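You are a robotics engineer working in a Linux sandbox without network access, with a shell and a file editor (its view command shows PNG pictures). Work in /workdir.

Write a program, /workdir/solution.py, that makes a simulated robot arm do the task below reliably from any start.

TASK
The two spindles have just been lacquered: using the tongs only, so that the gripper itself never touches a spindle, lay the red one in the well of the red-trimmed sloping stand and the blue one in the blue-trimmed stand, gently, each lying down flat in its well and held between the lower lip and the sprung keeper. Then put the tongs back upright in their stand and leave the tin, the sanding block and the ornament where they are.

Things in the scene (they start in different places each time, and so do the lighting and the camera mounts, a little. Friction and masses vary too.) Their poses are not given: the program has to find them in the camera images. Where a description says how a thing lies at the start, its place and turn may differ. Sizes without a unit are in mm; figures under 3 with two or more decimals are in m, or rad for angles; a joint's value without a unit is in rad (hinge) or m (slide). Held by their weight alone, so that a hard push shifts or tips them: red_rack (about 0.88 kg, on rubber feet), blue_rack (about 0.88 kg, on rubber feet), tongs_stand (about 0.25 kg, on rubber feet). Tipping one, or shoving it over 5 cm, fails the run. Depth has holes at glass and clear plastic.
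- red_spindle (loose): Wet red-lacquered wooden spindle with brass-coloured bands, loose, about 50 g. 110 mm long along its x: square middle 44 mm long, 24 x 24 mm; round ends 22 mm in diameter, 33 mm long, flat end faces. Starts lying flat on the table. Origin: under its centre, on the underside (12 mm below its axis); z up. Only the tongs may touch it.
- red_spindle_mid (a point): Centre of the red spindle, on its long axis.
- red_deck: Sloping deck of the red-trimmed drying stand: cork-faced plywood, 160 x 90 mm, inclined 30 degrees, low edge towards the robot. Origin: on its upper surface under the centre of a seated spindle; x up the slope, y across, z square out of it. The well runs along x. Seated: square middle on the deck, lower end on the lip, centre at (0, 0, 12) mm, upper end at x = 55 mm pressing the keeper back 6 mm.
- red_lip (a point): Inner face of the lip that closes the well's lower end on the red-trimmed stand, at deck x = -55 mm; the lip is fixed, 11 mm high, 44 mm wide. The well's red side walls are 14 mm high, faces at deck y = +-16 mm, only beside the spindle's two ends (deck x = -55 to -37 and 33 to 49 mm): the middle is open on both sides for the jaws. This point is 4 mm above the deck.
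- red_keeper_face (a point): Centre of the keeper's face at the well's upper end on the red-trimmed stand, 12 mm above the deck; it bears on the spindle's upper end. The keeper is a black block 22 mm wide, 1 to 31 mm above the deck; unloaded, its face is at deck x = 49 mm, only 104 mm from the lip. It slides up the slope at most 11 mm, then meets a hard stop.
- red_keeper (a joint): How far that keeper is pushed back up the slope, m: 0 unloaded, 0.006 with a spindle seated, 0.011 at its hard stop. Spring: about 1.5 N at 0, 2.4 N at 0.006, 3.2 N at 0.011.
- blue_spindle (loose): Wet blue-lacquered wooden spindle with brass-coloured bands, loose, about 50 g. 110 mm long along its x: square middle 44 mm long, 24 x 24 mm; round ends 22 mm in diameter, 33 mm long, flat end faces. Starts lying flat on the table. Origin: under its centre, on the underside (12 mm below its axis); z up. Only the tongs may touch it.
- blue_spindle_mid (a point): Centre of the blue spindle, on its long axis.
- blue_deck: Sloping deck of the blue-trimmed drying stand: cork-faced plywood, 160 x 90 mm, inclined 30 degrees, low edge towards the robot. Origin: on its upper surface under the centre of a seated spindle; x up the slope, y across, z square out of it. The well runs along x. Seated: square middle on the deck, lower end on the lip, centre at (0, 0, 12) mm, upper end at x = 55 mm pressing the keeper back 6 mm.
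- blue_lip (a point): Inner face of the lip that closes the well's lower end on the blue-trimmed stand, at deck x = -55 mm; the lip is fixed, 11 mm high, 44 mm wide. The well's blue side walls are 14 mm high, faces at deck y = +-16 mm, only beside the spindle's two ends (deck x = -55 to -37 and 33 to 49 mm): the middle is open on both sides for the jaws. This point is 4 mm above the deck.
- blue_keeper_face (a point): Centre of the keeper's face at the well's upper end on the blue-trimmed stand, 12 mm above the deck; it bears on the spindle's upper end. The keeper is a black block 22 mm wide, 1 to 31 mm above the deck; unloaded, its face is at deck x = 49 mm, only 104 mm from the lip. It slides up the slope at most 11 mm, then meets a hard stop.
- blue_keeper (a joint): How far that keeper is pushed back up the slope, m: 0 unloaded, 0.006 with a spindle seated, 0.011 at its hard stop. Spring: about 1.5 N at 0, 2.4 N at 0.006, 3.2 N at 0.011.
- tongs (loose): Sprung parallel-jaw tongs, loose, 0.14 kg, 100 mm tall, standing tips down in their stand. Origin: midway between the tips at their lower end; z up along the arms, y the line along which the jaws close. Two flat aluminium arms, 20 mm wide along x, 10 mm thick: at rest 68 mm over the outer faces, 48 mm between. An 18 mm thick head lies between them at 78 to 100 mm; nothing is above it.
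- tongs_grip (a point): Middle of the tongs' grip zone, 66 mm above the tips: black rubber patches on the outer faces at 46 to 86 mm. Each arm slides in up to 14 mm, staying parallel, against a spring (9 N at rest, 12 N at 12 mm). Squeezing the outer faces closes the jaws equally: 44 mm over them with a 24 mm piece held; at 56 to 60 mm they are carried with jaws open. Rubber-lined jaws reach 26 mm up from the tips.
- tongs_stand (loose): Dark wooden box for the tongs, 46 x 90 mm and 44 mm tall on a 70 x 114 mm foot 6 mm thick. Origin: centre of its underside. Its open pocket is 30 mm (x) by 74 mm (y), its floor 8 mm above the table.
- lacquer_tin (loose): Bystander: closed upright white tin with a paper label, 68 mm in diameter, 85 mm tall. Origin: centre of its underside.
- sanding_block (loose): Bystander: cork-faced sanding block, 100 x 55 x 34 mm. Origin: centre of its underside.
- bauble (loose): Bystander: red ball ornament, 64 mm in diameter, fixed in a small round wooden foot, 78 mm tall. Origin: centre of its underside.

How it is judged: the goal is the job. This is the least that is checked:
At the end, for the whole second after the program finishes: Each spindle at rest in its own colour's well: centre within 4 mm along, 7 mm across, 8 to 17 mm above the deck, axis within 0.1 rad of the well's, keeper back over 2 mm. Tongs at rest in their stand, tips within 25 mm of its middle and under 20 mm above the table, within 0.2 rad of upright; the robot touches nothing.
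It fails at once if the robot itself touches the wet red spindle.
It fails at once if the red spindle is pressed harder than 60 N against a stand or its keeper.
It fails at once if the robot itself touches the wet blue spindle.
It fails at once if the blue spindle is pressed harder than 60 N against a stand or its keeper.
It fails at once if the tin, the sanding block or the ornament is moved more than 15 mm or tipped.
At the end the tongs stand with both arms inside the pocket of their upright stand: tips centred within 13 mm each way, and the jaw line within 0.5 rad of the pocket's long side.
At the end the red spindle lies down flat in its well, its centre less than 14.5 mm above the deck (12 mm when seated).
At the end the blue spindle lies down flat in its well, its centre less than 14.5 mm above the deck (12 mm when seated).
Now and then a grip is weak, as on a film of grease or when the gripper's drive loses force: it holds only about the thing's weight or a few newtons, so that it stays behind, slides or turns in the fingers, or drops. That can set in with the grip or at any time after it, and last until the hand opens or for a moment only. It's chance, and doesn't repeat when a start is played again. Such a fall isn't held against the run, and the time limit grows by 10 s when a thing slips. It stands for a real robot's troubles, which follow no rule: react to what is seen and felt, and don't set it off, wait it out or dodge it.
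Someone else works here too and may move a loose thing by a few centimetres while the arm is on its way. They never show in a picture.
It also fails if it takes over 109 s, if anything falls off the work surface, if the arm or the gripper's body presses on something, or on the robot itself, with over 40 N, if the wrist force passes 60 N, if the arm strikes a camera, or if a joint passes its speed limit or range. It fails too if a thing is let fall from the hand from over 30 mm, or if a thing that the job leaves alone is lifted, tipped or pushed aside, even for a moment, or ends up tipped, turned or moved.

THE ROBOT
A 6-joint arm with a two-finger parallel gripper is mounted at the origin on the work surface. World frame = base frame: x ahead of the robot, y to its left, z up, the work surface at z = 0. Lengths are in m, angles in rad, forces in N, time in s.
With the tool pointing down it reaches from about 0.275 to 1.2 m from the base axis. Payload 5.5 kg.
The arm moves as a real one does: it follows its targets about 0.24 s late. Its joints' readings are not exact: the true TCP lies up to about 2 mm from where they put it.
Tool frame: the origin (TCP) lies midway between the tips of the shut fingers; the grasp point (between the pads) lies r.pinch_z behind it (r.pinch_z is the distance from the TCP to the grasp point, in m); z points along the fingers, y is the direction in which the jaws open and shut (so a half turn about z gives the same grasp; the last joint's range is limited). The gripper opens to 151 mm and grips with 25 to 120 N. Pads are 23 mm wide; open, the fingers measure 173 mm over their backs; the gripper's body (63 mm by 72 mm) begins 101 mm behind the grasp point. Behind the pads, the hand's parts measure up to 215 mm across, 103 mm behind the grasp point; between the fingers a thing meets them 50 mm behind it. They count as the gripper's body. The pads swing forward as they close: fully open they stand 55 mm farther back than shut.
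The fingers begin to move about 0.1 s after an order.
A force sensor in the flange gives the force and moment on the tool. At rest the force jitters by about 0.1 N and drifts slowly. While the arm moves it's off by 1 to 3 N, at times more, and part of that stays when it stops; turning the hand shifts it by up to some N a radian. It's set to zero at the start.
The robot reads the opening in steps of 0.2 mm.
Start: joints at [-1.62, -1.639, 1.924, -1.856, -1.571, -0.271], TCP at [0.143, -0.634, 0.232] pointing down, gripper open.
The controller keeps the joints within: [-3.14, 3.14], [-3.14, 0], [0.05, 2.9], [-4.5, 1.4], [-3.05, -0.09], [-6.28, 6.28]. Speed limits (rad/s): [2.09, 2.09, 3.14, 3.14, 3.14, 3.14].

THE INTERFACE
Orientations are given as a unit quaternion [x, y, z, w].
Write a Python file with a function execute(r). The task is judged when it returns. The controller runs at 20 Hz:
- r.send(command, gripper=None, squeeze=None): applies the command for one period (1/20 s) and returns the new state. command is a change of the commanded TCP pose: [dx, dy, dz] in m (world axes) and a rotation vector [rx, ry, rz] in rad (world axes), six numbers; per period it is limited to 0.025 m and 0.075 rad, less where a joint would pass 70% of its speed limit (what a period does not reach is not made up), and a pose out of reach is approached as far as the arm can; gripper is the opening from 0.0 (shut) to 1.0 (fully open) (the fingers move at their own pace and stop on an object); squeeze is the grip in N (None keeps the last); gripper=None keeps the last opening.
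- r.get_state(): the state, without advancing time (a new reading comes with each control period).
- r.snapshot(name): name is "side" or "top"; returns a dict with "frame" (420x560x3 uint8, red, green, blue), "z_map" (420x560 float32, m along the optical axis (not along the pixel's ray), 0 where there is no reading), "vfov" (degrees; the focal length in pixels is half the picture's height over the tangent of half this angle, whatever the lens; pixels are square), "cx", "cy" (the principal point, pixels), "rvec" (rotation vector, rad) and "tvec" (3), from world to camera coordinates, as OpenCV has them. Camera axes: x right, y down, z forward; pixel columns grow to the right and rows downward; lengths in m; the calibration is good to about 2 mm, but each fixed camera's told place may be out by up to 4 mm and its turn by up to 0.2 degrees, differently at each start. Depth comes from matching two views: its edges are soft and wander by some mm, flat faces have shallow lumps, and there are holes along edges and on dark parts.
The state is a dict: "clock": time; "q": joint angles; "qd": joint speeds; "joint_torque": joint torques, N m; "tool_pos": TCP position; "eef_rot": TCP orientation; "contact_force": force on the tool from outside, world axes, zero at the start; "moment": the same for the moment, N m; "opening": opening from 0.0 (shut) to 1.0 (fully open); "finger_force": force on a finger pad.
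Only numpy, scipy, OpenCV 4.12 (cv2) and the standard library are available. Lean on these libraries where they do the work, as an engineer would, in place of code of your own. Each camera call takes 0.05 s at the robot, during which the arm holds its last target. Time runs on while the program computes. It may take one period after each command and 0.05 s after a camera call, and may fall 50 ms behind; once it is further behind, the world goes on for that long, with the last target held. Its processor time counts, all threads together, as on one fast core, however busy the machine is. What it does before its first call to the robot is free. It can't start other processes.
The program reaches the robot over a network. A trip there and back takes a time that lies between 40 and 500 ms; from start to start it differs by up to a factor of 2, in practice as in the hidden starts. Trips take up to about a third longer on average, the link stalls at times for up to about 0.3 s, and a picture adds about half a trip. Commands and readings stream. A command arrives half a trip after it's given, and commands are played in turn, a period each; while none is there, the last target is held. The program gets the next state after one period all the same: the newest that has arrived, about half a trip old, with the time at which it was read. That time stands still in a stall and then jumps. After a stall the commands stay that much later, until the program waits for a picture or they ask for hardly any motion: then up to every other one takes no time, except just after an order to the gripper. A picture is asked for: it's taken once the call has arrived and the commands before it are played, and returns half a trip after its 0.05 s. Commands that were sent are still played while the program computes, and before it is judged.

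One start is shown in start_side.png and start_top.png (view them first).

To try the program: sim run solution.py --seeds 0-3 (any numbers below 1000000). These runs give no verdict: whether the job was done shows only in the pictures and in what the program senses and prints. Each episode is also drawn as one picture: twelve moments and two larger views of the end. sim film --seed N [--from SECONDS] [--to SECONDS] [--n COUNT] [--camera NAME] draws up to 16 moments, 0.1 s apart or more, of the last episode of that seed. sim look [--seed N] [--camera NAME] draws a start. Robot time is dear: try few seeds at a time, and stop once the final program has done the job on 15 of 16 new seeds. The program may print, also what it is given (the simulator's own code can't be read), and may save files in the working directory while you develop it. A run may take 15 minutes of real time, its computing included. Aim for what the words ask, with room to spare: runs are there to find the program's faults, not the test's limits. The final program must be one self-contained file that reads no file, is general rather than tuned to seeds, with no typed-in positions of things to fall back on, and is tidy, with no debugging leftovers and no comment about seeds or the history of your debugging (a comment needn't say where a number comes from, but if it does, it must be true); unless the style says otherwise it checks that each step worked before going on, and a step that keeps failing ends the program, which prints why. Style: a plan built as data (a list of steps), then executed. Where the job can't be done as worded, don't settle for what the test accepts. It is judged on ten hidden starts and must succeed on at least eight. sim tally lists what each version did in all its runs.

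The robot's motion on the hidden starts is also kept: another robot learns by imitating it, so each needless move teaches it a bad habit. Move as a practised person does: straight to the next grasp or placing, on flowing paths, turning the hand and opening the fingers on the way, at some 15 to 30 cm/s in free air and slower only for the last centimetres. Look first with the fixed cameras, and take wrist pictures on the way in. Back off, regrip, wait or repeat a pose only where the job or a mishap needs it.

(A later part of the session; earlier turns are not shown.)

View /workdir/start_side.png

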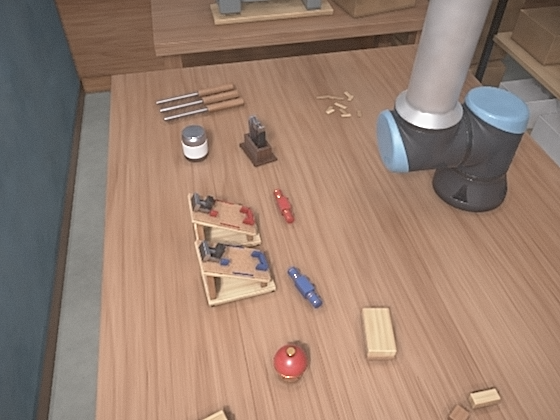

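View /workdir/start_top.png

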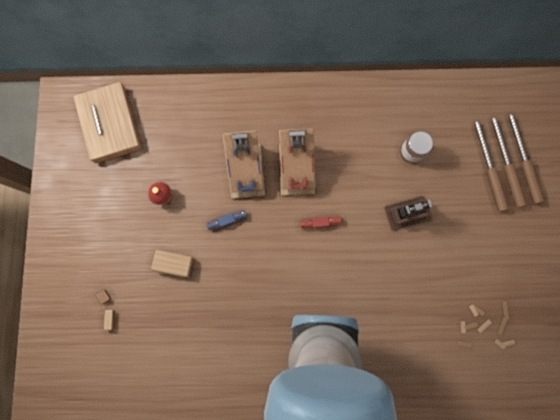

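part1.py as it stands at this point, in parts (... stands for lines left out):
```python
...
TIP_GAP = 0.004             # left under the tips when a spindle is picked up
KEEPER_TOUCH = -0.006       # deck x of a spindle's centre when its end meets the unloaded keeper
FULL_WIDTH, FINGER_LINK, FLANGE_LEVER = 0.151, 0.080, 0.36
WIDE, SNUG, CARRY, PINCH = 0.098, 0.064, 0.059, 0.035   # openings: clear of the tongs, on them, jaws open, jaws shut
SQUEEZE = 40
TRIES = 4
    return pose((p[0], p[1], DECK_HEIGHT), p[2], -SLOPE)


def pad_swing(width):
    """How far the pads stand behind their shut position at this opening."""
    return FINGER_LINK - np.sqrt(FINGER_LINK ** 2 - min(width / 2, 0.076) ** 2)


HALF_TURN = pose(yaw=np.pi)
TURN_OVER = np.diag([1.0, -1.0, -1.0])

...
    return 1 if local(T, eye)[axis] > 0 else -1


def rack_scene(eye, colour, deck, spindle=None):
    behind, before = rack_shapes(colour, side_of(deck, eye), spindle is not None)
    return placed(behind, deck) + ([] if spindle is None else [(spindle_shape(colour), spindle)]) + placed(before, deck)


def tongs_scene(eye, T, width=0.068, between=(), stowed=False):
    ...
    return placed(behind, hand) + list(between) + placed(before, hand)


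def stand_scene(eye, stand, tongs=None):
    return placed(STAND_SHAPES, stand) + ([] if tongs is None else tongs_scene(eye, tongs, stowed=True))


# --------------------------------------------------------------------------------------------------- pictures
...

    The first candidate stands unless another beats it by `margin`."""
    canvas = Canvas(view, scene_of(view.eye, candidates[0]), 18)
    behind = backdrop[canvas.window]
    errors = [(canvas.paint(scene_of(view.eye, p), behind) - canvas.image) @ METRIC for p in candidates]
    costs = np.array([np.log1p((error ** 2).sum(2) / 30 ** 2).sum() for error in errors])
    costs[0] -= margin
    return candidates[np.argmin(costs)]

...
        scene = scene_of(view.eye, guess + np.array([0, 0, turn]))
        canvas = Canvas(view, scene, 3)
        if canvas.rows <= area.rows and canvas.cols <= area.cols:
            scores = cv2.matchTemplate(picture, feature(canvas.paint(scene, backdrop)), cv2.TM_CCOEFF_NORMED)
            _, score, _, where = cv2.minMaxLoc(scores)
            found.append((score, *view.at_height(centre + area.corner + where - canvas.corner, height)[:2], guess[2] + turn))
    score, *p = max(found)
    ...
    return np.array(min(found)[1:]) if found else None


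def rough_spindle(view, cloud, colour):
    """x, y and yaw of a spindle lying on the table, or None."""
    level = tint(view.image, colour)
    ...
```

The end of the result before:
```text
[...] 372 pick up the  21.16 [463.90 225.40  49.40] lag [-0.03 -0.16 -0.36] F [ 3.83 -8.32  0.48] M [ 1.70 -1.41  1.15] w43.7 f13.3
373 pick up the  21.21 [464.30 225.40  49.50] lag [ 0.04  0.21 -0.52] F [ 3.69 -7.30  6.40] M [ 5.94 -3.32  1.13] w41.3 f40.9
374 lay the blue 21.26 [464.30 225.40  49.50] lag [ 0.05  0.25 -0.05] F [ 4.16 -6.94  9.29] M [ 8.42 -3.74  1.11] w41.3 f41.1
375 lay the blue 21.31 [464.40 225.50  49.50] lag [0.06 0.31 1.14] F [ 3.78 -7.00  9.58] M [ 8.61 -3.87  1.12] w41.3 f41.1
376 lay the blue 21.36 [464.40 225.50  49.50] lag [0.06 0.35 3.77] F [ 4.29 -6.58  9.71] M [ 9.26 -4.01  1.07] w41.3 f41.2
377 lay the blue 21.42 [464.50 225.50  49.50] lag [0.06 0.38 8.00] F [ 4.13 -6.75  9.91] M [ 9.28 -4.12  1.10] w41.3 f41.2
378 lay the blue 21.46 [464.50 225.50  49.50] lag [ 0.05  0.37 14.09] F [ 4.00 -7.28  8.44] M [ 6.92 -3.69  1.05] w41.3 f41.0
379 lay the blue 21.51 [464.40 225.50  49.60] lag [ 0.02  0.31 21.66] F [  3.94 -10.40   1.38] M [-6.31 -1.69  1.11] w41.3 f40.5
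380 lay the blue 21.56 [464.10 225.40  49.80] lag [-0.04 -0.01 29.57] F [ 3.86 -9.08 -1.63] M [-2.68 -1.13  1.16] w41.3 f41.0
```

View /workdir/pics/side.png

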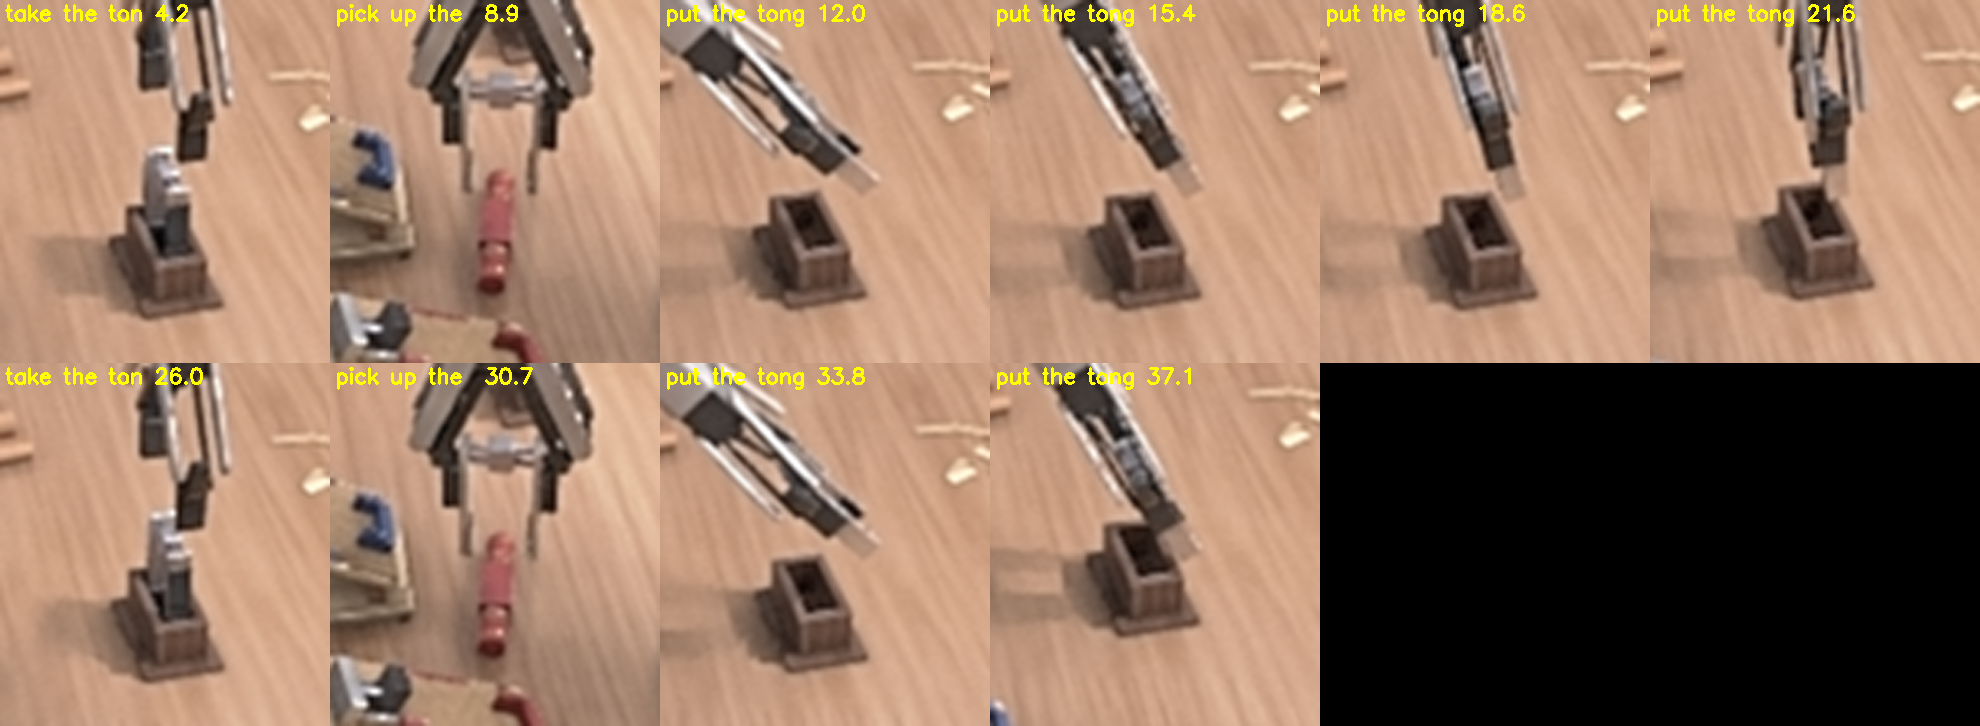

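```bash
cd /workdir; python3 - <<'E'
s=open('part1.py').read()
s=s.replace('''def rack_scene(eye, colour, deck, spindle=None):
    behind, before = rack_shapes(colour, side_of(deck, eye), spindle is not None)
    return placed(behind, deck) + ([] if spindle is None else [(spindle_shape(colour), spindle)]) + placed(before, deck)
''','''def spindle_scene(colour, T):
    return [(spindle_shape(colour), T)]


def rack_scene(eye, colour, deck, between=(), pushed=False):
    behind, before = rack_shapes(colour, side_of(deck, eye), pushed)
    return placed(behind, deck) + list(between) + placed(before, deck)
''')
s=s.replace('''def stand_scene(eye, stand, tongs=None):
    return placed(STAND_SHAPES, stand) + ([] if tongs is None else tongs_scene(eye, tongs, stowed=True))
''','''def empty_stand_scene(eye, p):
    return placed(STAND_SHAPES, on_table(p))


def full_stand_scene(eye, p):
    """p holds the stand's x, y and yaw, and may go on with the tongs' x, y and pitch in it."""
    return empty_stand_scene(eye, p) + tongs_scene(eye, stowed_pose(p), stowed=True)
''')
s=s.replace('''def pad_swing''','''def stowed_pose(p):
    x, y, pitch = p[3:] if len(p) > 3 else (0, 0, 0)
    return on_table(p) @ pose((x, y, POCKET_FLOOR), pitch=pitch)


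def moved(T, vector):
    return shift(*vector) @ T


def pad_swing''')
s=s.replace("HALF_TURN = pose","UP = np.array([0.0, 0.0, 1.0])\nHALF_TURN = pose")
s=s.replace('''            scores = cv2.matchTemplate(picture, feature(canvas.paint(scene, backdrop)), cv2.TM_CCOEFF_NORMED)
''','''            template = feature(canvas.paint(scene, backdrop))
            energy = ((template - template.mean((0, 1))) ** 2).sum()
            scores = np.minimum(cv2.matchTemplate(picture, template, cv2.TM_CCOEFF_NORMED),
                                cv2.matchTemplate(picture, template, cv2.TM_CCOEFF) * (2 / energy))
''')
s=s.replace('''    behind = backdrop[canvas.window]
''','''    behind = backdrop[canvas.window]
    light = np.clip(128 * canvas.image.mean(2) / (behind.mean(2) + 1), 0, 255).astype(np.uint8)
    behind = behind * np.clip(cv2.medianBlur(light, 31) / 128, 0.6, 1.4)[..., None].astype(np.float32)
''')
a=s.index("def rough_spindle")
s=s[:a]+'''def rough_spindle(view, cloud, colour, ignore):
    """x, y, z, yaw and pitch of the best match for a spindle outside the mask `ignore`, or None."""
    level, z = tint(view.image, colour), cloud[..., 2]
    mask = (level > 0.3) & (z > -0.02) & (z < 0.15) & ~ignore
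    found = []
    for blob in blobs(cv2.morphologyEx(mask.astype(np.uint8), cv2.MORPH_CLOSE, np.ones((5, 5))), 100):
        points = cloud[blob & mask]
        height = max(np.median(points[:, 2]) - 0.004, RADIUS)
        p, length, width = footprint(view, blob, height)
        if 0.07 < length < 0.15 and 0.012 < width < 0.045:
            rise = np.polyfit(points[:, :2] @ (np.cos(p[2]), np.sin(p[2])), points[:, 2], 1)[0]
            found.append((level[blob].sum(), p[0], p[1], height, p[2], -np.arctan(rise)))
    return np.array(max(found)[1:]) if found else None


def holds_tongs(view, stand):
    """Whether the depth picture shows something standing over the stand's pocket."""
    x, y, z = local(on_table(stand), view.cloud().reshape(-1, 3)).T
    count = np.count_nonzero((np.abs(x) < 0.02) & (np.abs(y) < 0.045) & (z > 0.065) & (z < 0.115))
    print("  holds", count)  #DEBUG
    return count > 30
'''
s=s.replace("WIDE, SNUG, CARRY, PINCH = 0.098, 0.064,","LOADED = 0.042               # the opening with a spindle in the jaws\nWIDE, SNUG, CARRY, PINCH = 0.098, 0.065,")
open('part1.py','w').write(s)

s=open('part2.py').read()
a=s.index("    def nearer("); b=s.index("class Relief")
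s=s[:a]+'''    def close(self, width, rise):
        """Close the fingers softly, the last of the way slowly, while the hand rises to make up for the pads' swing."""
        start = self.target
        for share in (0.45, 0.65, 0.76, 0.84, 0.9, 0.95, 1):
            self.width = self.width if share == 0 else width + (1 - share) * (self.state_width - width)
            self.send(start @ shift(z=rise))

    def effort(self, hand):
        """How awkward it is to go to this pose: by the turn, the last joint's range and the room for the wrist."""
        turn = wrap(coords(hand)[3] - coords(self.target)[3])
        last_joint = abs(self.state["q"][5] - turn)
        return abs(turn) + 0.03 * last_joint ** 2 + 9 * (last_joint > 5) + 9 * cramped(hand)

    def nearer(self, T, held):
        """The hand pose that brings a thing, posed `held` in the hand, to T or to its half turn."""
        return min((T @ inv(held), T @ HALF_TURN @ inv(held)), key=self.effort)

    def picture(self, name, offset):
        """A picture taken with the arm at rest."""
        shot = self.r.snapshot(name)
        self.state = self.r.get_state()
        if norm(self.pose - self.target) > 0.03 or norm((self.pose - self.target)[:3, 3]) > 0.004:
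            print("  unsettled", (self.pose - self.target)[:3, 3])  #DEBUG
            self.hold(20)
            self.target, shot = self.pose, self.r.snapshot(name)
        return View(name, shot, offset)


def cramped(hand):
    """Whether the wrist would come too near the robot's base."""
    return norm((hand @ shift(z=0.4))[:2, 3]) < 0.29


'''+s[b:]
a=s.index("    def close(self"); b=s.index("    def effort")
s=s[:a]+'''    def close(self, widths, rise):
        """Order one opening a period, while the hand rises to make up for the pads' forward swing."""
        raised = self.target @ shift(z=rise)
        for i, self.width in enumerate(widths):
            self.send(raised if i >= len(widths) - 3 else self.target)

'''+s[b:]
a=s.index("# -------------------------------------------------------------------------------------------------------- job")
s=s[:a]
open('part2.py','w').write(s)
E
cat > part3.py <<'E'
# -------------------------------------------------------------------------------------------------------- job

COLOURS = ("red", "blue")
GRIP_STEPS = np.array([MM, MM, MM, MM, 0.02, MM, MM, 0.02])     # camera error (2), grip (3), bite (3)


class Job:
    """What is known about the scene and the grip, and the steps that can be taken."""

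    def __init__(self, r):
        self.arm, self.pinch_z = Arm(r, self.watch_grip), r.pinch_z
        self.lookout = self.arm.pose        # from here the arm hides nothing
        self.first_top = self.backdrop = self.relief = None
        self.offset, self.aligned = np.zeros(3), False      # the side camera's error against the robot
        self.racks, self.spindles, self.stand = {}, {}, None
        self.seated, self.checked = set(), set()
        self.fallen = None                  # the pose of the tongs if they lie outside their stand
        self.has_tongs, self.load = False, None
        self.grip = np.zeros(3)             # the tongs in the fingers: x, z and pitch away from the ideal
        self.bite = np.zeros(3)             # the spindle in the jaws, likewise
        self.surveyed = self.finished = False
        self.doubt = False                  # the grip must be measured from a good side
        self.slipped = False                # the tongs must be gripped anew
        self.handled = False                # the tongs may no longer stand in the middle of their pocket
        self.slack = 0
        self.way_out = np.zeros(3)          # the straight move that frees the hand from where it is

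    # ---- the grip

    def tongs_in_hand(self, width, grip=None):
        x, z, pitch = self.grip if grip is None else grip
        return pose((0, 0, self.pinch_z + pad_swing(width)), pitch=pitch) @ shift(x, 0, z - GRIP_ZONE)

    def spindle_in_hand(self, grip=None, bite=None):
        x, z, pitch = self.bite if bite is None else bite
        return self.tongs_in_hand(LOADED, grip) @ pose((x, 0, RADIUS - TIP_GAP + z), pitch=pitch)

    def held_scene(self, eye, hand, grip=None, bite=None):
        width, tongs = self.arm.opening, []
        if self.has_tongs:
            load = spindle_scene(self.load, hand @ self.spindle_in_hand(grip, bite)) if self.load else []
            tongs = tongs_scene(eye, hand @ self.tongs_in_hand(width, grip), max(width, 0.044), load)
        return hand_scene(eye, hand, width, tongs)

    def watch_grip(self):
        """Notice from the fingers when the tongs or the spindle are gone."""
        arm = self.arm
        empty = self.has_tongs and arm.state["finger_force"] < 0.5 and arm.opening < 0.066
        self.slack = self.slack + 1 if empty else 0
        if self.slack > 3:
            stayed_behind = not self.load and norm(arm.pose[:2, 3] - self.stand[:2]) < 0.05
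            self.surveyed &= stayed_behind
            self.has_tongs, self.load, self.doubt, self.slipped = False, None, False, False
            raise Mishap("the tongs have slipped out of the fingers")
        if self.load and not 0.039 < arm.opening < 0.048:
            self.load, self.surveyed, self.doubt, self.slipped = None, False, True, True
            arm.width = CARRY
            raise Mishap("the spindle has slipped out of the jaws")

    # ---- looking

    def survey(self):
        """Find everything with both cameras."""
        top, side = self.arm.picture("top", np.zeros(3)), self.arm.picture("side", self.offset)
        cloud = top.cloud()
        racks, stand = rough_racks(cloud), rough_stand(top, cloud)
        if len(racks) != 2 or stand is None:
            raise Mishap("the drying stands and the tongs are not all seen")

        def measure(scene_of, guess, height, turn):
            from_top = fit([top], scene_of, locate(top, scene_of, guess, height, 0.015, (0, -turn, turn))[0])
            return (from_top + fit([side], scene_of, from_top)) / 2

        def blueness(p):
            return tint(Canvas(side, [([box((-64, -37), (-22, 22), (0, 14), "blue")], deck_pose(p))], 4).image, "blue").sum()

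        for colour, guess in zip(COLOURS, sorted(racks, key=blueness)):
            self.racks[colour] = measure(lambda eye, p: rack_scene(eye, colour, deck_pose(p)), guess, DECK_HEIGHT, 0.08)
            guess = rough_spindle(top, cloud, colour, cloud[..., 2] > 0.04)
            if guess is None:
                raise Mishap(f"the {colour} spindle is not seen")
            p = measure(lambda eye, p: spindle_scene(colour, on_table(p, RADIUS)), guess[[0, 1, 3]], RADIUS, 0.05)
            self.spindles[colour] = on_table(p, RADIUS)
        self.stand = measure(full_stand_scene, stand, POCKET_RIM, 0.15)
        self.first_top, self.backdrop = top, side.image
        self.map_heights(cloud)
        self.surveyed = True

    def map_heights(self, cloud):
        points = cloud[(cloud[..., 2] > 0.02) & (cloud[..., 2] < 0.17) & (norm(cloud[..., :2], axis=2) > 0.35)]
        points[norm(points[:, :2] - self.stand[:2], axis=1) < 0.06, 2] = POCKET_RIM
        self.relief = Relief()
        self.relief.add(points)

    def search_again(self):
        """Clear the cameras' view and find where things have got to."""
        arm = self.arm
        self.travel(arm.nearer(self.lookout, np.eye(4)), np.zeros(3), [(0.03, CARRY if self.has_tongs else WIDE)])
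        arm.hold(4)
        top, side = views = arm.picture("top", np.zeros(3)), arm.picture("side", self.offset)
        differences = []
        for colour in COLOURS:
            from_top, self.racks[colour] = (fit([view], lambda eye, p: rack_scene(eye, colour, deck_pose(p)),
                                                self.racks[colour], spread=0.01) for view in views)
            differences.append((self.racks[colour] - from_top)[:2])
        top.eye = top.eye + np.r_[np.median(differences, 0), 0]
        cloud, first_cloud = top.cloud(), self.first_top.cloud()
        self.map_heights(cloud)
        self.seated = {colour for colour in COLOURS if self.lies_seated(views, colour)}
        self.checked = set(self.seated)
        for colour in set(COLOURS) - self.seated:
            trim = (tint(self.first_top.image, colour) > 0.2) & ~(first_cloud[..., 2] < 0.04)
            guess = rough_spindle(top, cloud, colour, trim)
            if guess is None:
                raise Mishap(f"the {colour} spindle is not seen")
            self.spindles[colour] = self.place_spindle(views, colour, guess)
        empty = self.has_tongs or not holds_tongs(side, self.stand) and not holds_tongs(top, self.stand)
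        self.find_stand(side, [], empty_stand_scene if empty else full_stand_scene)
        self.fallen = self.find_tongs(top, side, cloud) if empty and not self.has_tongs else None
        self.surveyed = True

    def place_spindle(self, views, colour, guess):
        """The pose of a spindle that lies on the table or, anyhow, on a drying stand."""
        if guess[2] < 0.02 and abs(guess[4]) < 0.15:
            p = fit(views, lambda eye, p: spindle_scene(colour, on_table(p, RADIUS)), guess[[0, 1, 3]])
            return on_table(p, RADIUS)
        under = min(COLOURS, key=lambda name: norm(self.racks[name][:2] - guess[:2]))
        deck = deck_pose(self.racks[under])

        def pose_of(p):
            T = pose(p[:3], *p[3:])
            _, y, z = (deck[:3, 2] if p[2] > 0.05 else UP) @ T[:3, :3]
            return T @ pose(roll=np.arctan2(-y, z))

        def scene_of(eye, p):
            return rack_scene(eye, under, deck, spindle_scene(colour, pose_of(p)))

        heights = [guess + (0, 0, dz, 0, pitch) for dz in np.arange(-0.012, 0.013, 0.004) for pitch in (0, -0.15, 0.15)]
        T = pose_of(fit(views, scene_of, best_match(views[1], scene_of, heights, self.backdrop), (MM, MM, MM, 0.02, 0.02), rounds=15))
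        print("  on rack", coords(inv(deck) @ T) * 1e3)  #DEBUG
        return T

    def find_tongs(self, top, side, cloud):
        raise GiveUp("todo")

    def lies_seated(self, views, colour):
        """Whether the pictures show the spindle lying down in its well."""
        def scene_of(eye, p):
            spindle = deck_pose(p) @ pose((p[3], 0, RADIUS + p[4]), pitch=p[5])
            return rack_scene(eye, colour, deck_pose(p), spindle_scene(colour, spindle), True)

        start = np.r_[self.racks[colour], 0, 0, 0]
        side, axis = views[-1], [(deck_pose(start) @ shift(x, 0, RADIUS))[:3, 3] for x in (-0.018, 0, 0.018)]
        u, v = side.project(np.array(axis)).round().astype(int).T
        if tint(side.image[None, v, u], colour).min() < 0.3:
            return False
        p = fit(views, scene_of, start, (MM, MM, 0.02) * 2, np.array([0.003, 0.003, 0.005, 0.01, 0.01, 0.2]), rounds=5)
        print("  seat", colour, (p[3:] * 1e3).round(1))  #DEBUG
        return abs(p[3]) < 0.004 and p[4] < 0.003 and abs(p[5]) < 0.045

    def find_stand(self, view, hand, scene_of):
        """Measure the tongs stand again; returns how far it lies from where it was thought to be."""
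        old = self.stand
        guess, score = locate(view, scene_of, old, 0.03, 0.06, (0, -0.15, 0.15, -0.3, 0.3))
        if score < 0.4:
            self.surveyed = False
            raise Mishap("the tongs stand is not where it was")
        self.stand = fit([view], scene_of, guess, front=hand)
        print("  stand", round(score, 2), ((self.stand - old) * 1e3).round(1), ((self.stand - guess) * 1e3).round(1))  #DEBUG
        return norm((self.stand - old)[:2])

    def look(self, good_side=False, edge_on=False):
        """Take a side picture, line the camera up with the hand and see how things sit in the hand.

        A slip is measured if the tongs show a good side or hold a spindle; otherwise it can only be suspected, and
        edge-on only as a slide. Returns the picture and the hand's scene."""
        arm = self.arm
        arm.hold(6)
        view = arm.picture("side", self.offset)
        arm.tare()
        hand, count = arm.pose, 8 if self.load else 5 if self.has_tongs else 2
        start = np.r_[0, 0, self.grip, self.bite][:count]
        spread = np.array([0.001, 0.001, 0.001, 0.0004, 0.006, 0.003, 0.0003, 0.01])[:count]

        def scene_of(eye, p):
            p = np.r_[p, np.zeros(8 - count)]
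            return self.held_scene(eye, moved(hand, p[:2] @ view.axes[:2]), p[2:5], p[5:])

        def search(index, pairs, margin=0):
            candidates = np.tile(start, (len(pairs) + 1, 1))
            candidates[1:, index:index + 2] = pairs
            return best_match(view, scene_of, candidates, self.backdrop, margin)

        if not self.aligned:
            start, spread[:2] = search(0, list(product(np.linspace(-0.006, 0.006, 5), repeat=2))), 0.004
        if self.has_tongs:
            slides, turns = np.arange(-0.048, 0.013, 0.006), np.arange(-0.96, 0.97, 0.12)
            z, pitch = self.grip[1:]
            pairs = [(z + slide, pitch) for slide in slides[:8]]
            pairs += [] if edge_on else [(z, pitch + turn) for turn in turns[2:-2] if abs(turn) > 0.01]
            if good_side or (search(3, pairs, 25) != start).any():
                if not good_side and not self.load:
                    self.doubt = True
                    raise Mishap("the tongs seem to have shifted in the fingers")
                start, spread[3:5] = search(3, list(product(slides, turns))), (0.003, 0.05)
        p = np.r_[fit([view], scene_of, start, GRIP_STEPS[:count], spread, rounds=5), np.zeros(8 - count)]
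        error = p[:2] @ view.axes[:2]
        view.eye, self.offset, self.aligned = view.eye - error, self.offset - error, True
        self.grip, self.bite = p[2:5], p[5:]
        print("  look", (self.offset * 1e3).round(1), (p * 1e3).round(1), round(arm.state["clock"], 2))  #DEBUG
        self.slipped |= abs(self.grip[1]) > 0.007 or abs(self.grip[2]) > 0.12
        self.side_eye = view.eye
        return view, self.held_scene(view.eye, hand)

    # ---- moving

    def travel(self, goal, way_in, widths=()):
        """Leave along the way out, pass over whatever is between, and come to `goal` from goal + way_in."""
        here, speed = self.arm.target, SPEED
        if min(here[2, 2], goal[2, 2]) < 0.8 and norm(here[:3, :3] - goal[:3, :3]) > 0.5:
            # Between steep tilts the hand is set upright for the turn, which keeps the wrist clear of the base.
            ends, speed = [moved(here, self.way_out), moved(goal, way_in)], SPEED / 2
            height = max(0.2, ends[0][2, 3])
            poses = [ends[0], *(pose((*T[:2, 3], height), coords(T)[3]) for T in ends), ends[1], goal]
        elif norm((goal - here)[:2, 3]) < 0.04:
            rise = goal[2, 3] - here[2, 3]
            poses = [moved(here, self.way_out * rise / self.way_out[2]), goal] if self.way_out[2] > 0 and rise > 0.02 else [goal]
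        else:
            for rise in np.arange(0, 0.15, 0.01):
                poses = [moved(here, self.way_out + rise * UP), moved(goal, way_in + rise * UP), goal]
                if self.clearance([here, *poses]) > 0.015:
                    break
        self.arm.glide(poses, speed, widths)
        self.way_out = np.zeros(3)

    def clearance(self, poses):
        """The least height of the hand, or what it holds, over the things between the two ends of a path."""
        low = self.spindle_in_hand() @ shift(z=-RADIUS) if self.has_tongs else np.eye(4)
        reach = 0.055 if self.load else 0.01
        corners = low[:3] @ np.array([(reach, 0, 0, 1), (-reach, 0, 0, 1), (0, 0.03, 0, 1), (0, -0.03, 0, 1)]).T
        path = route(poses)[0][::4]
        path = path[np.minimum(*(norm(path[:, :2] - T[:2, 3], axis=1) for T in (poses[0], poses[-1]))) > 0.025]
        if not len(path):
            return np.inf
        turned = Rotation.from_euler("ZYX", path[:, 3:]).as_matrix() @ corners
        return self.relief.clearance((path[:, None, :3] + turned.swapaxes(1, 2)).reshape(-1, 3))

    def descend(self, goal, up=UP, speed=0.13):
        """Come straight down on `goal`, lining up on the way."""
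        drop = (self.arm.target - goal)[:3, 3] @ up
        self.way_out = (drop + 0.02) * up
        if not self.arm.glide([moved(goal, 0.7 * drop * up), goal], speed, limit=8):
            self.recoil(up)
            self.doubt = self.has_tongs
            raise Mishap("something is in the way")

    def recoil(self, direction):
        """Take the target back to just short of where the hand met something."""
        arm = self.arm
        start, back = arm.target, max((arm.pose - arm.target)[:3, 3] @ direction, 0) + 0.003
        for share in np.linspace(0, 1, int(back / 0.015) + 2)[1:]:
            arm.send(moved(start, direction * back * share), watched=False)
        arm.motion = np.zeros(6)

    def grip_tongs(self):
        arm = self.arm
        arm.hold(2)
        arm.close([0.08, 0.076, 0.072, 0.069, 0.067, SNUG], 0.0007)
        if not arm.hold(40, lambda: arm.opening < SNUG + 0.0025 and arm.state["finger_force"] > 0.5):
            raise Mishap("the fingers did not close on the tongs")
        self.has_tongs, self.handled, self.fallen, self.way_out = True, True, None, 0.09 * UP

    def open_jaws(self):
        self.load, self.arm.width = None, CARRY
        if not self.arm.hold(40, lambda: self.arm.opening > 0.05):
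            raise GiveUp("the jaws do not open")

    # ---- steps

    def take_tongs(self):
        arm, tongs = self.arm, None
        self.grip, self.slipped = np.zeros(3), False

        def grasp():
            return arm.nearer(stowed_pose(self.stand) if tongs is None else tongs, self.tongs_in_hand(0.068))

        for _ in range(TRIES):
            self.travel(moved(grasp(), 0.085 * UP), 0.03 * UP, [(0, WIDE)])
            view, hand = self.look()
            if self.find_stand(view, hand, full_stand_scene) < 0.015:
                break
        if self.handled:
            tongs = self.tongs_in_stand(view, hand)
        self.descend(grasp())
        self.grip_tongs()

    def tongs_in_stand(self, view, hand):
        """The pose of the tongs, which must be standing in their pocket."""
        if holds_tongs(view, self.stand):
            spread = np.array([0.001, 0.001, 0.01, 0.003, 0.001, 0.03])
            p = fit([view], full_stand_scene, np.r_[self.stand, 0, 0, 0], (MM, MM, 0.02) * 2, spread, hand)
            print("  tongs", (p[3:] * 1e3).round(1))  #DEBUG
            return stowed_pose(p)
        self.surveyed = False
        raise Mishap("the tongs are not in their stand")

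    def retrieve_tongs(self):
        raise GiveUp("todo")

    def measure_grip(self):
        """Show the tongs to the side camera half turned away, so that a slide and a turn can be told apart."""
        here = self.arm.target
        place = here[:3, 3] + self.way_out
        place[2] = max(place[2], self.relief.highest(place, 0.06) + 0.115)
        azimuth = np.arctan2(*(self.side_eye - place)[1::-1])
        goal = min((pose(place, azimuth + turn) for turn in np.pi / 2 + np.array([0.7, -0.7, np.pi + 0.7, np.pi - 0.7])),
                   key=self.arm.effort)
        self.arm.glide([moved(here, 0.7 * self.way_out), goal])
        self.way_out = np.zeros(3)
        self.look(good_side=True)
        self.doubt = False

    def pick_up(self, colour):
        arm = self.arm
        self.bite = np.zeros(3)

        def grasp():
            return arm.nearer(self.spindles[colour], self.spindle_in_hand())

        def scene_of(eye, p):
            return spindle_scene(colour, on_table(p, RADIUS))

        up = self.spindles[colour][:3, 2]
        for _ in range(TRIES):
            self.travel(moved(grasp(), 0.05 * up), 0.035 * up, [(0.03, CARRY)])
            view, hand = self.look(edge_on=True)
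            if self.spindles[colour][2, 3] > RADIUS + MM:
                break
            old = coords(self.spindles[colour])[[0, 1, 3]]
            guess, score = locate(view, scene_of, old, RADIUS, 0.06, np.arange(-0.6, 0.61, 0.15), lambda image: tint(image, colour))
            if score < 0.5:
                self.surveyed = False
                raise Mishap(f"the {colour} spindle is not where it was")
            p = fit([view], scene_of, guess, front=hand)
            print("  spindle", round(score, 2), ((p - old) * 1e3).round(1), ((p - guess) * 1e3).round(1))  #DEBUG
            self.spindles[colour] = on_table(p, RADIUS)
            if norm((p - old)[:2]) < 0.02:
                break
        self.descend(grasp(), up)
        arm.hold(3)
        arm.close([0.054, 0.05, 0.047, 0.0445, 0.0425, PINCH], 0.0003)
        shut = arm.hold(40, lambda: arm.opening < 0.046 and arm.state["finger_force"] > 0.8 * SQUEEZE)
        print("  bite", arm.opening, arm.force.round(1))  #DEBUG
        if not shut or arm.opening < 0.039:
            self.slipped |= not shut
            self.surveyed &= self.spindles[colour][2, 3] < RADIUS + MM
            self.open_jaws()
            raise Mishap(f"the jaws did not close on the {colour} spindle")
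        self.load = colour

    def put_down(self, colour):
        """Lay the spindle back where it was taken from."""
        arm, up = self.arm, self.spindles[colour][:3, 2]
        self.travel(moved(arm.nearer(self.spindles[colour], self.spindle_in_hand()), 0.03 * up), 0.03 * up)
        arm.hold(8)
        arm.tare()
        self.way_out = 0.07 * up
        arm.feel(-0.04 * up, 0.003, lambda: arm.force @ up > 3, free=0.022, finish=True)
        self.open_jaws()
        self.doubt = True

    def lay_in(self, colour):
        arm = self.arm

        def at(x, z):
            return arm.nearer(deck_pose(self.racks[colour]) @ shift(x, 0, z), self.spindle_in_hand())

        self.travel(at(-0.022, 0.060), deck_pose(self.racks[colour])[:3, :3] @ (-0.025, 0, 0.025))
        view, hand = self.look()
        if self.slipped:
            raise Mishap("the tongs have shifted in the fingers")
        old = self.racks[colour]  #DEBUG
        self.racks[colour] = fit([view], lambda eye, p: rack_scene(eye, colour, deck_pose(p)), self.racks[colour],
                                 spread=0.005, front=hand)
        print("  rack", ((self.racks[colour] - old) * 1e3).round(1))  #DEBUG
        deck = deck_pose(self.racks[colour])
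        along, across, normal = deck[:3, :3].T
        self.way_out = 0.05 * normal
        last_free = -0.022

        def centre(hand_pose):
            return local(deck, (hand_pose @ self.spindle_in_hand())[:3, 3])

        def keeper_force():
            return arm.moment @ across / FLANGE_LEVER

        def on_keeper():
            nonlocal last_free
            x, _, z = centre(arm.pose)
            if keeper_force() > 0.9 and z < 0.035:
                return True
            last_free = x
            return False

        def creep(x, z, lead, **options):
            move = deck[:3, :3] @ ((x, 0, z) - centre(arm.target))
            return norm(move) > 1e-4 and arm.feel(move, lead, lambda: arm.force @ normal > 3.5, **options)

        def fail(reason):
            self.recoil(normal)
            raise Mishap(reason)

        # Slide up the slope, above the lip and the walls, until the keeper is felt; push it 9 mm back from there.
        arm.glide([at(-0.019, 0.027), at(KEEPER_TOUCH - 0.006, 0.027)], speed=0.12)
        if not arm.feel(0.015 * along, 0.009, on_keeper, finish=True):
            fail("the keeper is not felt")
        pushed = np.clip(KEEPER_TOUCH, last_free, centre(arm.pose)[0]) + 0.009
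        print("  touch", round(pushed * 1e3 - 9, 1), round((centre(arm.pose)[0] - last_free) * 1e3, 1), centre(arm.target) * 1e3, round(arm.delay, 2))  #DEBUG

        # Lower it behind the lip, let the keeper bring it towards the lip, and set it down on the deck.
        landed = (creep(pushed, 0.027, 0.009) or creep(pushed, 0.018, 0.008, free=0.003)
                  or creep(pushed - 0.0015, 0.0145, 0.005) or creep(pushed - 0.0015, 0.008, 0.0012, finish=True))
        height = centre(arm.pose)[2]
        print("  landed", landed, centre(arm.pose) * 1e3, round(keeper_force(), 1), arm.force @ deck[:3, :3])  #DEBUG
        if not landed or height > RADIUS + 0.004:
            fail(f"the {colour} spindle did not go down into its well")
        arm.send(moved(arm.target, normal * max(height - centre(arm.target)[2] - 0.0002, 0)))
        arm.hold(2)
        self.seated.add(colour)
        self.relief.add(deck[:3, 3] + 2 * RADIUS * normal + np.linspace(-0.055, 0.055, 12)[:, None] * along)
        self.open_jaws()

    def stow_tongs(self):
        arm = self.arm

        def at(height, width):
            return arm.nearer(on_table(self.stand, height), self.tongs_in_hand(width))

        for _ in range(TRIES):
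            self.travel(at(POCKET_RIM + 0.035, CARRY), 0.025 * UP, [(0.03, CARRY)])
            view, hand = self.look()
            if self.find_stand(view, hand, empty_stand_scene) < 0.015:
                break
        for colour in self.seated - self.checked:
            if not self.lies_seated([view], colour):
                self.surveyed = False
                if not self.slipped:
                    raise Mishap(f"the {colour} spindle does not seem to lie in its well")
        self.way_out = 0.06 * UP
        arm.glide([at(POCKET_RIM + 0.02, arm.opening), at(POCKET_RIM + 0.003, arm.opening)], speed=0.13)
        if (arm.feel(-0.014 * UP, 0.009, lambda: arm.force[2] > 4)
                or not arm.glide([at(POCKET_FLOOR + 0.001, SNUG)], 0.08, [(0.01, SNUG)], limit=6)):
            self.recoil(UP)
            if (arm.pose @ self.tongs_in_hand(SNUG))[2, 3] > POCKET_FLOOR + 0.012:
                self.doubt = True
                raise Mishap("the tongs did not go into their pocket")
        arm.hold(5)
        self.has_tongs, self.slipped, arm.width = False, False, WIDE
        if not arm.hold(40, lambda: arm.opening > 0.075):
            raise GiveUp("the fingers do not open")
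        self.way_out = 0.09 * UP

    def withdraw(self):
        self.travel(moved(self.arm.target, 0.11 * UP), np.zeros(3))
        self.tongs_in_stand(*self.look())
        self.finished = True


# ------------------------------------------------------------------------------------------------------- plan

Step = namedtuple("Step", "name action args", defaults=[()])


def make_plan(job):
    """The steps that are left, as far as they can be told from what is known."""
    if job.first_top is None:
        return [Step("find the things", job.survey)]
    if job.load and job.slipped:
        return [Step(f"put the {job.load} spindle down", job.put_down, (job.load,))]
    if job.doubt:
        return [Step("measure the grip", job.measure_grip)]
    if job.slipped and job.has_tongs:
        return [Step("put the tongs down to grip them anew", job.stow_tongs)]
    if not job.surveyed:
        return [Step("find the things again", job.search_again)]
    if job.fallen is not None:
        return [Step("pick up the fallen tongs", job.retrieve_tongs)]
    if job.finished:
        return []
    left = sorted(set(COLOURS) - job.seated,
                  key=lambda colour: (colour != job.load, norm(job.spindles[colour][:2, 3] - job.stand[:2])))
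    plan = [Step("take the tongs", job.take_tongs)] if left and not job.has_tongs else []
    for colour in left:
        if colour != job.load:
            plan.append(Step(f"pick up the {colour} spindle", job.pick_up, (colour,)))
        plan.append(Step(f"lay the {colour} spindle in its well", job.lay_in, (colour,)))
    if left or job.has_tongs:
        plan += [Step("put the tongs back", job.stow_tongs), Step("withdraw", job.withdraw)]
    return plan


def execute(r):
    job, failures = Job(r), Counter()
    try:
        while plan := make_plan(job):
            for step in plan:
                print(f"{job.arm.state['clock']:5.1f} s: {step.name}")
                r.tag = step.name  #DEBUG
                try:
                    step.action(*step.args)
                except Mishap as mishap:
                    print(f"{job.arm.state['clock']:5.1f} s: {mishap}")
                    job.arm.brake()
                    failures[step.name] += 1
                    if failures[step.name] >= TRIES:
                        raise GiveUp(f"'{step.name}' failed {TRIES} times, at last because {mishap}") from None
                    break
        print("done")
    except GiveUp as reason:
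        job.arm.brake()
        print(f"stopped: {reason}")
E
python3 - <<'E'
s=open('/workdir/part2.py').read()
s=s.replace('''    def clearance(self, points):''','''    def highest(self, point, radius):
        i, j = self.cells(point)
        n = int(radius / self.CELL)
        return self.heights[i - n:i + n + 1, j - n:j + n + 1].max()

    def clearance(self, points):''')
open('/workdir/part2.py','w').write(s)
E
sed -i 's/cat part1.py part2.py >/cat part1.py part2.py part3.py >/' build.sh; sh build.sh
cat > t8.py <<'E'
from devsol import *
import pickle,time,sys,io,contextlib,glob
np.set_printoptions(suppress=True,precision=1,linewidth=200)
class R:
    pinch_z=.018
    def get_state(s): return s.d['state']
    def send(s,*a,**k): return s.d['state']
    def snapshot(s,n): return s.d
for fn in sorted(glob.glob('data/run_2*.pkl'))[1:]:
    log,shots=pickle.load(open(fn,'rb')); print(fn); off=None; n=0
    for d in shots:
        if d['k']==0 or d['name']=='top': continue
        r=R(); r.d=d
        if off is None:
            j=Job(r); j.backdrop=View('side',shots[1]).image
            with contextlib.redirect_stdout(io.StringIO()): v,h=j.look()
            off=j.offset; continue
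        if d['tag'][:3] not in('put','pic','lay') or d is shots[-2]: continue
        n+=d['tag'][:3]=='pic'
        if n>4 and d['tag'][:3]=='pic': continue
        out=[]
        for g,good in [((0,0,0),0),((0,.01,0),0),((0,.02,0),0),((0,0,-.3),0),((0,.012,.2),1)]:
            j=Job(r); j.backdrop=View('side',shots[1]).image; j.offset=off; j.aligned=j.has_tongs=True; j.grip=np.array(g,float)
            j.load=None if d['tag'][:3]!='lay' else 'red' if 'red' in d['tag'] else 'blue'
            try:
                with contextlib.redirect_stdout(io.StringIO()): j.look(good,d['tag'][:3]=='pic')
                out.append('%-18s'%(j.grip*[1e3,1e3,1e2]))
            except Mishap: out.append('%-18s'%'doubt')
        e=local(j.arm.pose,j.side_eye)
        print(d['tag'][:3],'%3.0f'%np.degrees(np.arctan(abs(e[0]/e[1]))),*out)
E
OMP_NUM_THREADS=1 python3 t8.py
```

```text
data/run_24952_4841.pkl
pic  83 [-1.6 -0.2 -0.2]   doubt              doubt              [  2.7   0.3 -29.7] [-0.4 -1.7 -1.3]  
pic  84 [-1.3 -0.4 -0.2]   doubt              doubt              [  1.8   0.3 -29.6] [-0.  -2.3 -1.5]  
lay  37 [-1.5 -0.4  0.4]   [-1.1 -4.1  1.1]   [-1.1 -4.1  1.1]   [-1.1 -4.1  1.1]   [-1.1 -4.1  1.1]  
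pic  41 [-2.3  0.1  0.3]   [-1.5  9.6  0.2]   doubt              [ -0.3   0.3 -29.9] [-2.1  1.   1.3]  
lay  22 [-1.2 -0.4  0.2]   [-0.9 -2.3  1.3]   [-0.9 -2.3  1.3]   [-0.9 -2.3  1.3]   [-0.9 -2.3  1.3]  
put   3 [-1.2 -0.2 -0. ]   [-0.6  9.8 -0.1]   doubt              doubt              [-0.9 -1.3  0.7]  
data/run_24963_4840.pkl
pic  82 [ 0.   0.  -0.1]   doubt              doubt              [  2.3   0.3 -29.7] [0.  0.1 1.2]     
lay  37 [1.6 0.1 0.7]      [ 2.3 -0.1  4. ]   [ 2.3 -0.1  4. ]   [ 2.3 -0.1  4. ]   [ 2.3 -0.1  4. ]  
pic  88 [ 1.4  0.2 -0. ]   [-3.6  9.4 -0.2]   doubt              [ -0.2  -0.1 -29.9] [-0.1  2.6  1.7]  
put  22 [0.8 0.1 0.1]      [ 0.   9.8 -0.1]   doubt              doubt              [1.1 0.2 1.5]     
pic  88 [ 0.6  0.1 -0. ]   [-2.6  9.5 -0.1]   doubt              [ -1.2  -0.1 -30.1] [-0.1  2.1  3. ]  
lay  34 [ 1.5 -0.2  0.5]   [ 1.6 -0.6  1.8]   [ 1.6 -0.6  1.8]   [ 1.6 -0.6  1.8]   [ 1.6 -0.6  1.8]  
put  28 [ 0.5 -0.  -0.1]   [-0.   9.7  0.1]   doubt              doubt              [ 0.5 -0.5 -0.7]  
data/run_24973_4843.pkl
pic  87 [ 0.  -0.  -0.1]   doubt              doubt              [  3.4   0.4 -29.6] [ 0.4 -0.3 -0.3]  
lay  28 [ 0.5 -1.6 -3.1]   [ 0.5 -1.6 -3.1]   [ 0.5 -1.6 -3.1]   [ 0.5 -1.6 -3.1]   [ 0.5 -1.6 -3.1]  
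pic  75 [ 0.4 -0.  -0.2]   [ 0.3 10.   0.1]   doubt              [  2.8   0.3 -29.5] [0.4 5.7 9.2]     
put  15 [ 0.7 -0.1 -0.3]   [ 0.2  9.8 -0.4]   doubt              doubt              [-0.2 -0.7 -3.1]  
pic  75 [-0.7 -0.1 -0.2]   [ 0.7 10.1  0.2]   doubt              [  3.3   0.3 -29.7] [-0.   8.  17.9]  
put  14 [-1.1 -0.1 -0.2]   [-1.2  9.8 -0.1]   doubt              doubt              [-1.5 -0.8 -1.3]  
pic  75 [-0.  -0.1 -0.2]   [ 0.3 10.   0.2]   doubt              [  3.4   0.4 -29.6] [-0.1  8.  19.2]  
lay  34 [ 0.1 -0.2 -0.1]   [ 0.1 -1.  -0.3]   [ 0.1 -1.  -0.3]   [ 0.1 -1.  -0.3]   [ 0.1 -1.  -0.3]  
put  19 [-0.7  0.  -0.1]   [-0.5  9.8  0.2]   doubt              doubt              [-0.7 -0.  -0.2]  
data/run_25155_8504.pkl
pic  87 [ 0.8  0.1 -0. ]   [-2.4  9.6 -0.2]   doubt              [ -0.5  -0.1 -30.1] [-0.2 10.5 29.8]  
lay  38 [ 0.6 -0.1  0.1]   [ 0.6 -1.  -0.1]   [ 0.6 -1.  -0.1]   [ 0.6 -1.  -0.1]   [ 0.6 -1.  -0.1]  
pic  47 [-0.   0.2 -0.3]   [1.5 8.9 0.6]      doubt              [ -0.3  -0.4 -29.2] [ 0.3  1.1 -0.4]  
lay  29 [ 0.6  0.  -0.3]   [ 0.6  0.  -1. ]   [ 0.6  0.  -1. ]   [ 0.6  0.  -1. ]   [ 0.6  0.  -1. ]  
put  32 [ 0.3 -0.2 -0. ]   doubt              doubt              doubt              [ 0.4 -0.8  1. ]  
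data/run_25156_8508.pkl
pic  87 [-0.6  0.1  0. ]   [-0.5 10.1 -0.1]   doubt              [ -0.   -0.1 -29.7] [ -0.    6.3 -13.7]
put  13 doubt              doubt              doubt              doubt              [ -0.9  -1.3 -47.8]
put   3 [-0.6  0.1 -0.3]   [-0.5  9.7 -0.3]   doubt              [  0.3  -0.  -29.6] [  1.2  -1.  -24.3]
put   6 [-1.2  0.4 -0. ]   [-0.9 10.  -0. ]   doubt              doubt              [-0.2  3.7 -6. ]  
put  14 [-3.2  0.3  0.8]   [-2.9 10.   0.5]   doubt              doubt              [-2.1  2.2 10.1]  
pic  87 [-0.3  0.  -0.1]   [-0.4 10.1 -0.1]   doubt              [  0.5  -0.2 -29.6] [  0.1   4.9 -72.4]
put  14 doubt              doubt              doubt              doubt              [ -0.6  -0.4 -48.6]
data/run_25159_8509.pkl
pic  36 [ 0.9 -0.3  0.1]   [0.7 9.7 0. ]      doubt              [  1.4  -0.1 -29.9] [ 1.1 -1.3  0.3]  
pic  59 [ 0.9 -0.   0.1]   [0.4 9.8 0.1]      doubt              [  0.4  -0.1 -30. ] [0.9 0.4 2.4]     
pic  36 [ 0.7 -0.2 -0. ]   [0.2 9.6 0.1]      doubt              [  1.1  -0.1 -30. ] [ 0.7 -0.7 -0.1]  
pic   4 [0.6 0.  0.2]      [ 0.3 10.   0.2]   doubt              [  0.3  -0.  -29.5] [0.4 0.7 2. ]     
lay  37 [-0.6 -0.1  0.2]   [-0.4 -0.4  0.9]   [-0.4 -0.4  0.9]   [-0.4 -0.4  0.9]   [-0.4 -0.4  0.9]  
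lay  30 [ 0.  0. -0.]      [-0.2 -0.1  0.1]   [-0.2 -0.1  0.1]   [-0.2 -0.1  0.1]   [-0.2 -0.1  0.1]  
put   7 [ 0.7 -0.1  0. ]   doubt              doubt              doubt              [ 0.9 -1.   0.5]  
data/run_25167_8505.pkl
pic  89 [-1.1  0.1 -0.2]   doubt              doubt              [  0.9  -0.6 -29.4] [0.3 2.6 4.3]     
pic  69 [-1.4 -0.1 -0.1]   doubt              doubt              [ -1.5  -0.3 -29.3] [-1.4 -0.   0. ]  
pic  89 [-1.6  0.3 -0.2]   [4.  9.2 0.7]      doubt              [  2.   -0.8 -29.4] [ 0.2  1.6 -2.4]  
pic  88 [-0.7  0.   0.1]   doubt              doubt              [  0.2  -0.4 -29.6] [ -0.1   7.2 -13.7]
data/run_25182_10340.pkl
pic  86 [2.5 0.6 0.2]      [-3.2  9.2 -0.6]   doubt              [  2.5   0.1 -29.5] [-0.1  4.1  2.1]  
pic  71 [1.7 0.4 0.4]      [-0.3  9.6 -0.1]   doubt              [ -0.9  -0.1 -29.7] [0.7 2.1 0.7]     
pic  54 [1.4 0.4 0.2]      [ 0.7  9.2 -0.3]   doubt              [  0.4  -0.1 -29.8] [ 1.2  1.6 -0.3]  
pic  49 [1.6 0.3 0.3]      [1.1 9.4 0.1]      doubt              [  0.8   0.  -30. ] [1.5 0.9 0.9]     
data/run_25190_10385.pkl
pic  78 [-0.7  0.   0.2]   [-0. 10.  0.]      doubt              [  0.1  -0.3 -29.6] [0.1 1.8 3.7]     
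pic  76 [ 0.1 -0.   0. ]   doubt              doubt              [ -0.3   0.  -29.6] [-0.   0.6  0.7]  
pic  84 [-0.7  0.1 -0.1]   doubt              doubt              [  0.6  -0.4 -29.6] [ 0.5  2.  -0. ]  
pic  77 [ 0.1 -0.1  0.1]   doubt              doubt              [ -1.5   0.2 -29.8] [-0.2 -0.2  0.3]  
lay  37 [-1.1 -0.3  0. ]   [-1.  -1.2  0.5]   [-1.  -1.2  0.5]   [-1.  -1.2  0.5]   [-1.  -1.2  0.5]  
lay  40 [-1.1 -0.4  0.1]   [-1.1 -1.7  1.1]   [-1.1 -1.7  1.1]   [-1.1 -1.7  1.1]   [-1.1 -1.7  1.1]  
put   4 [ 0.2 -0.1  0. ]   doubt              doubt              doubt              [ 0.1 -1.4  0.1]
```

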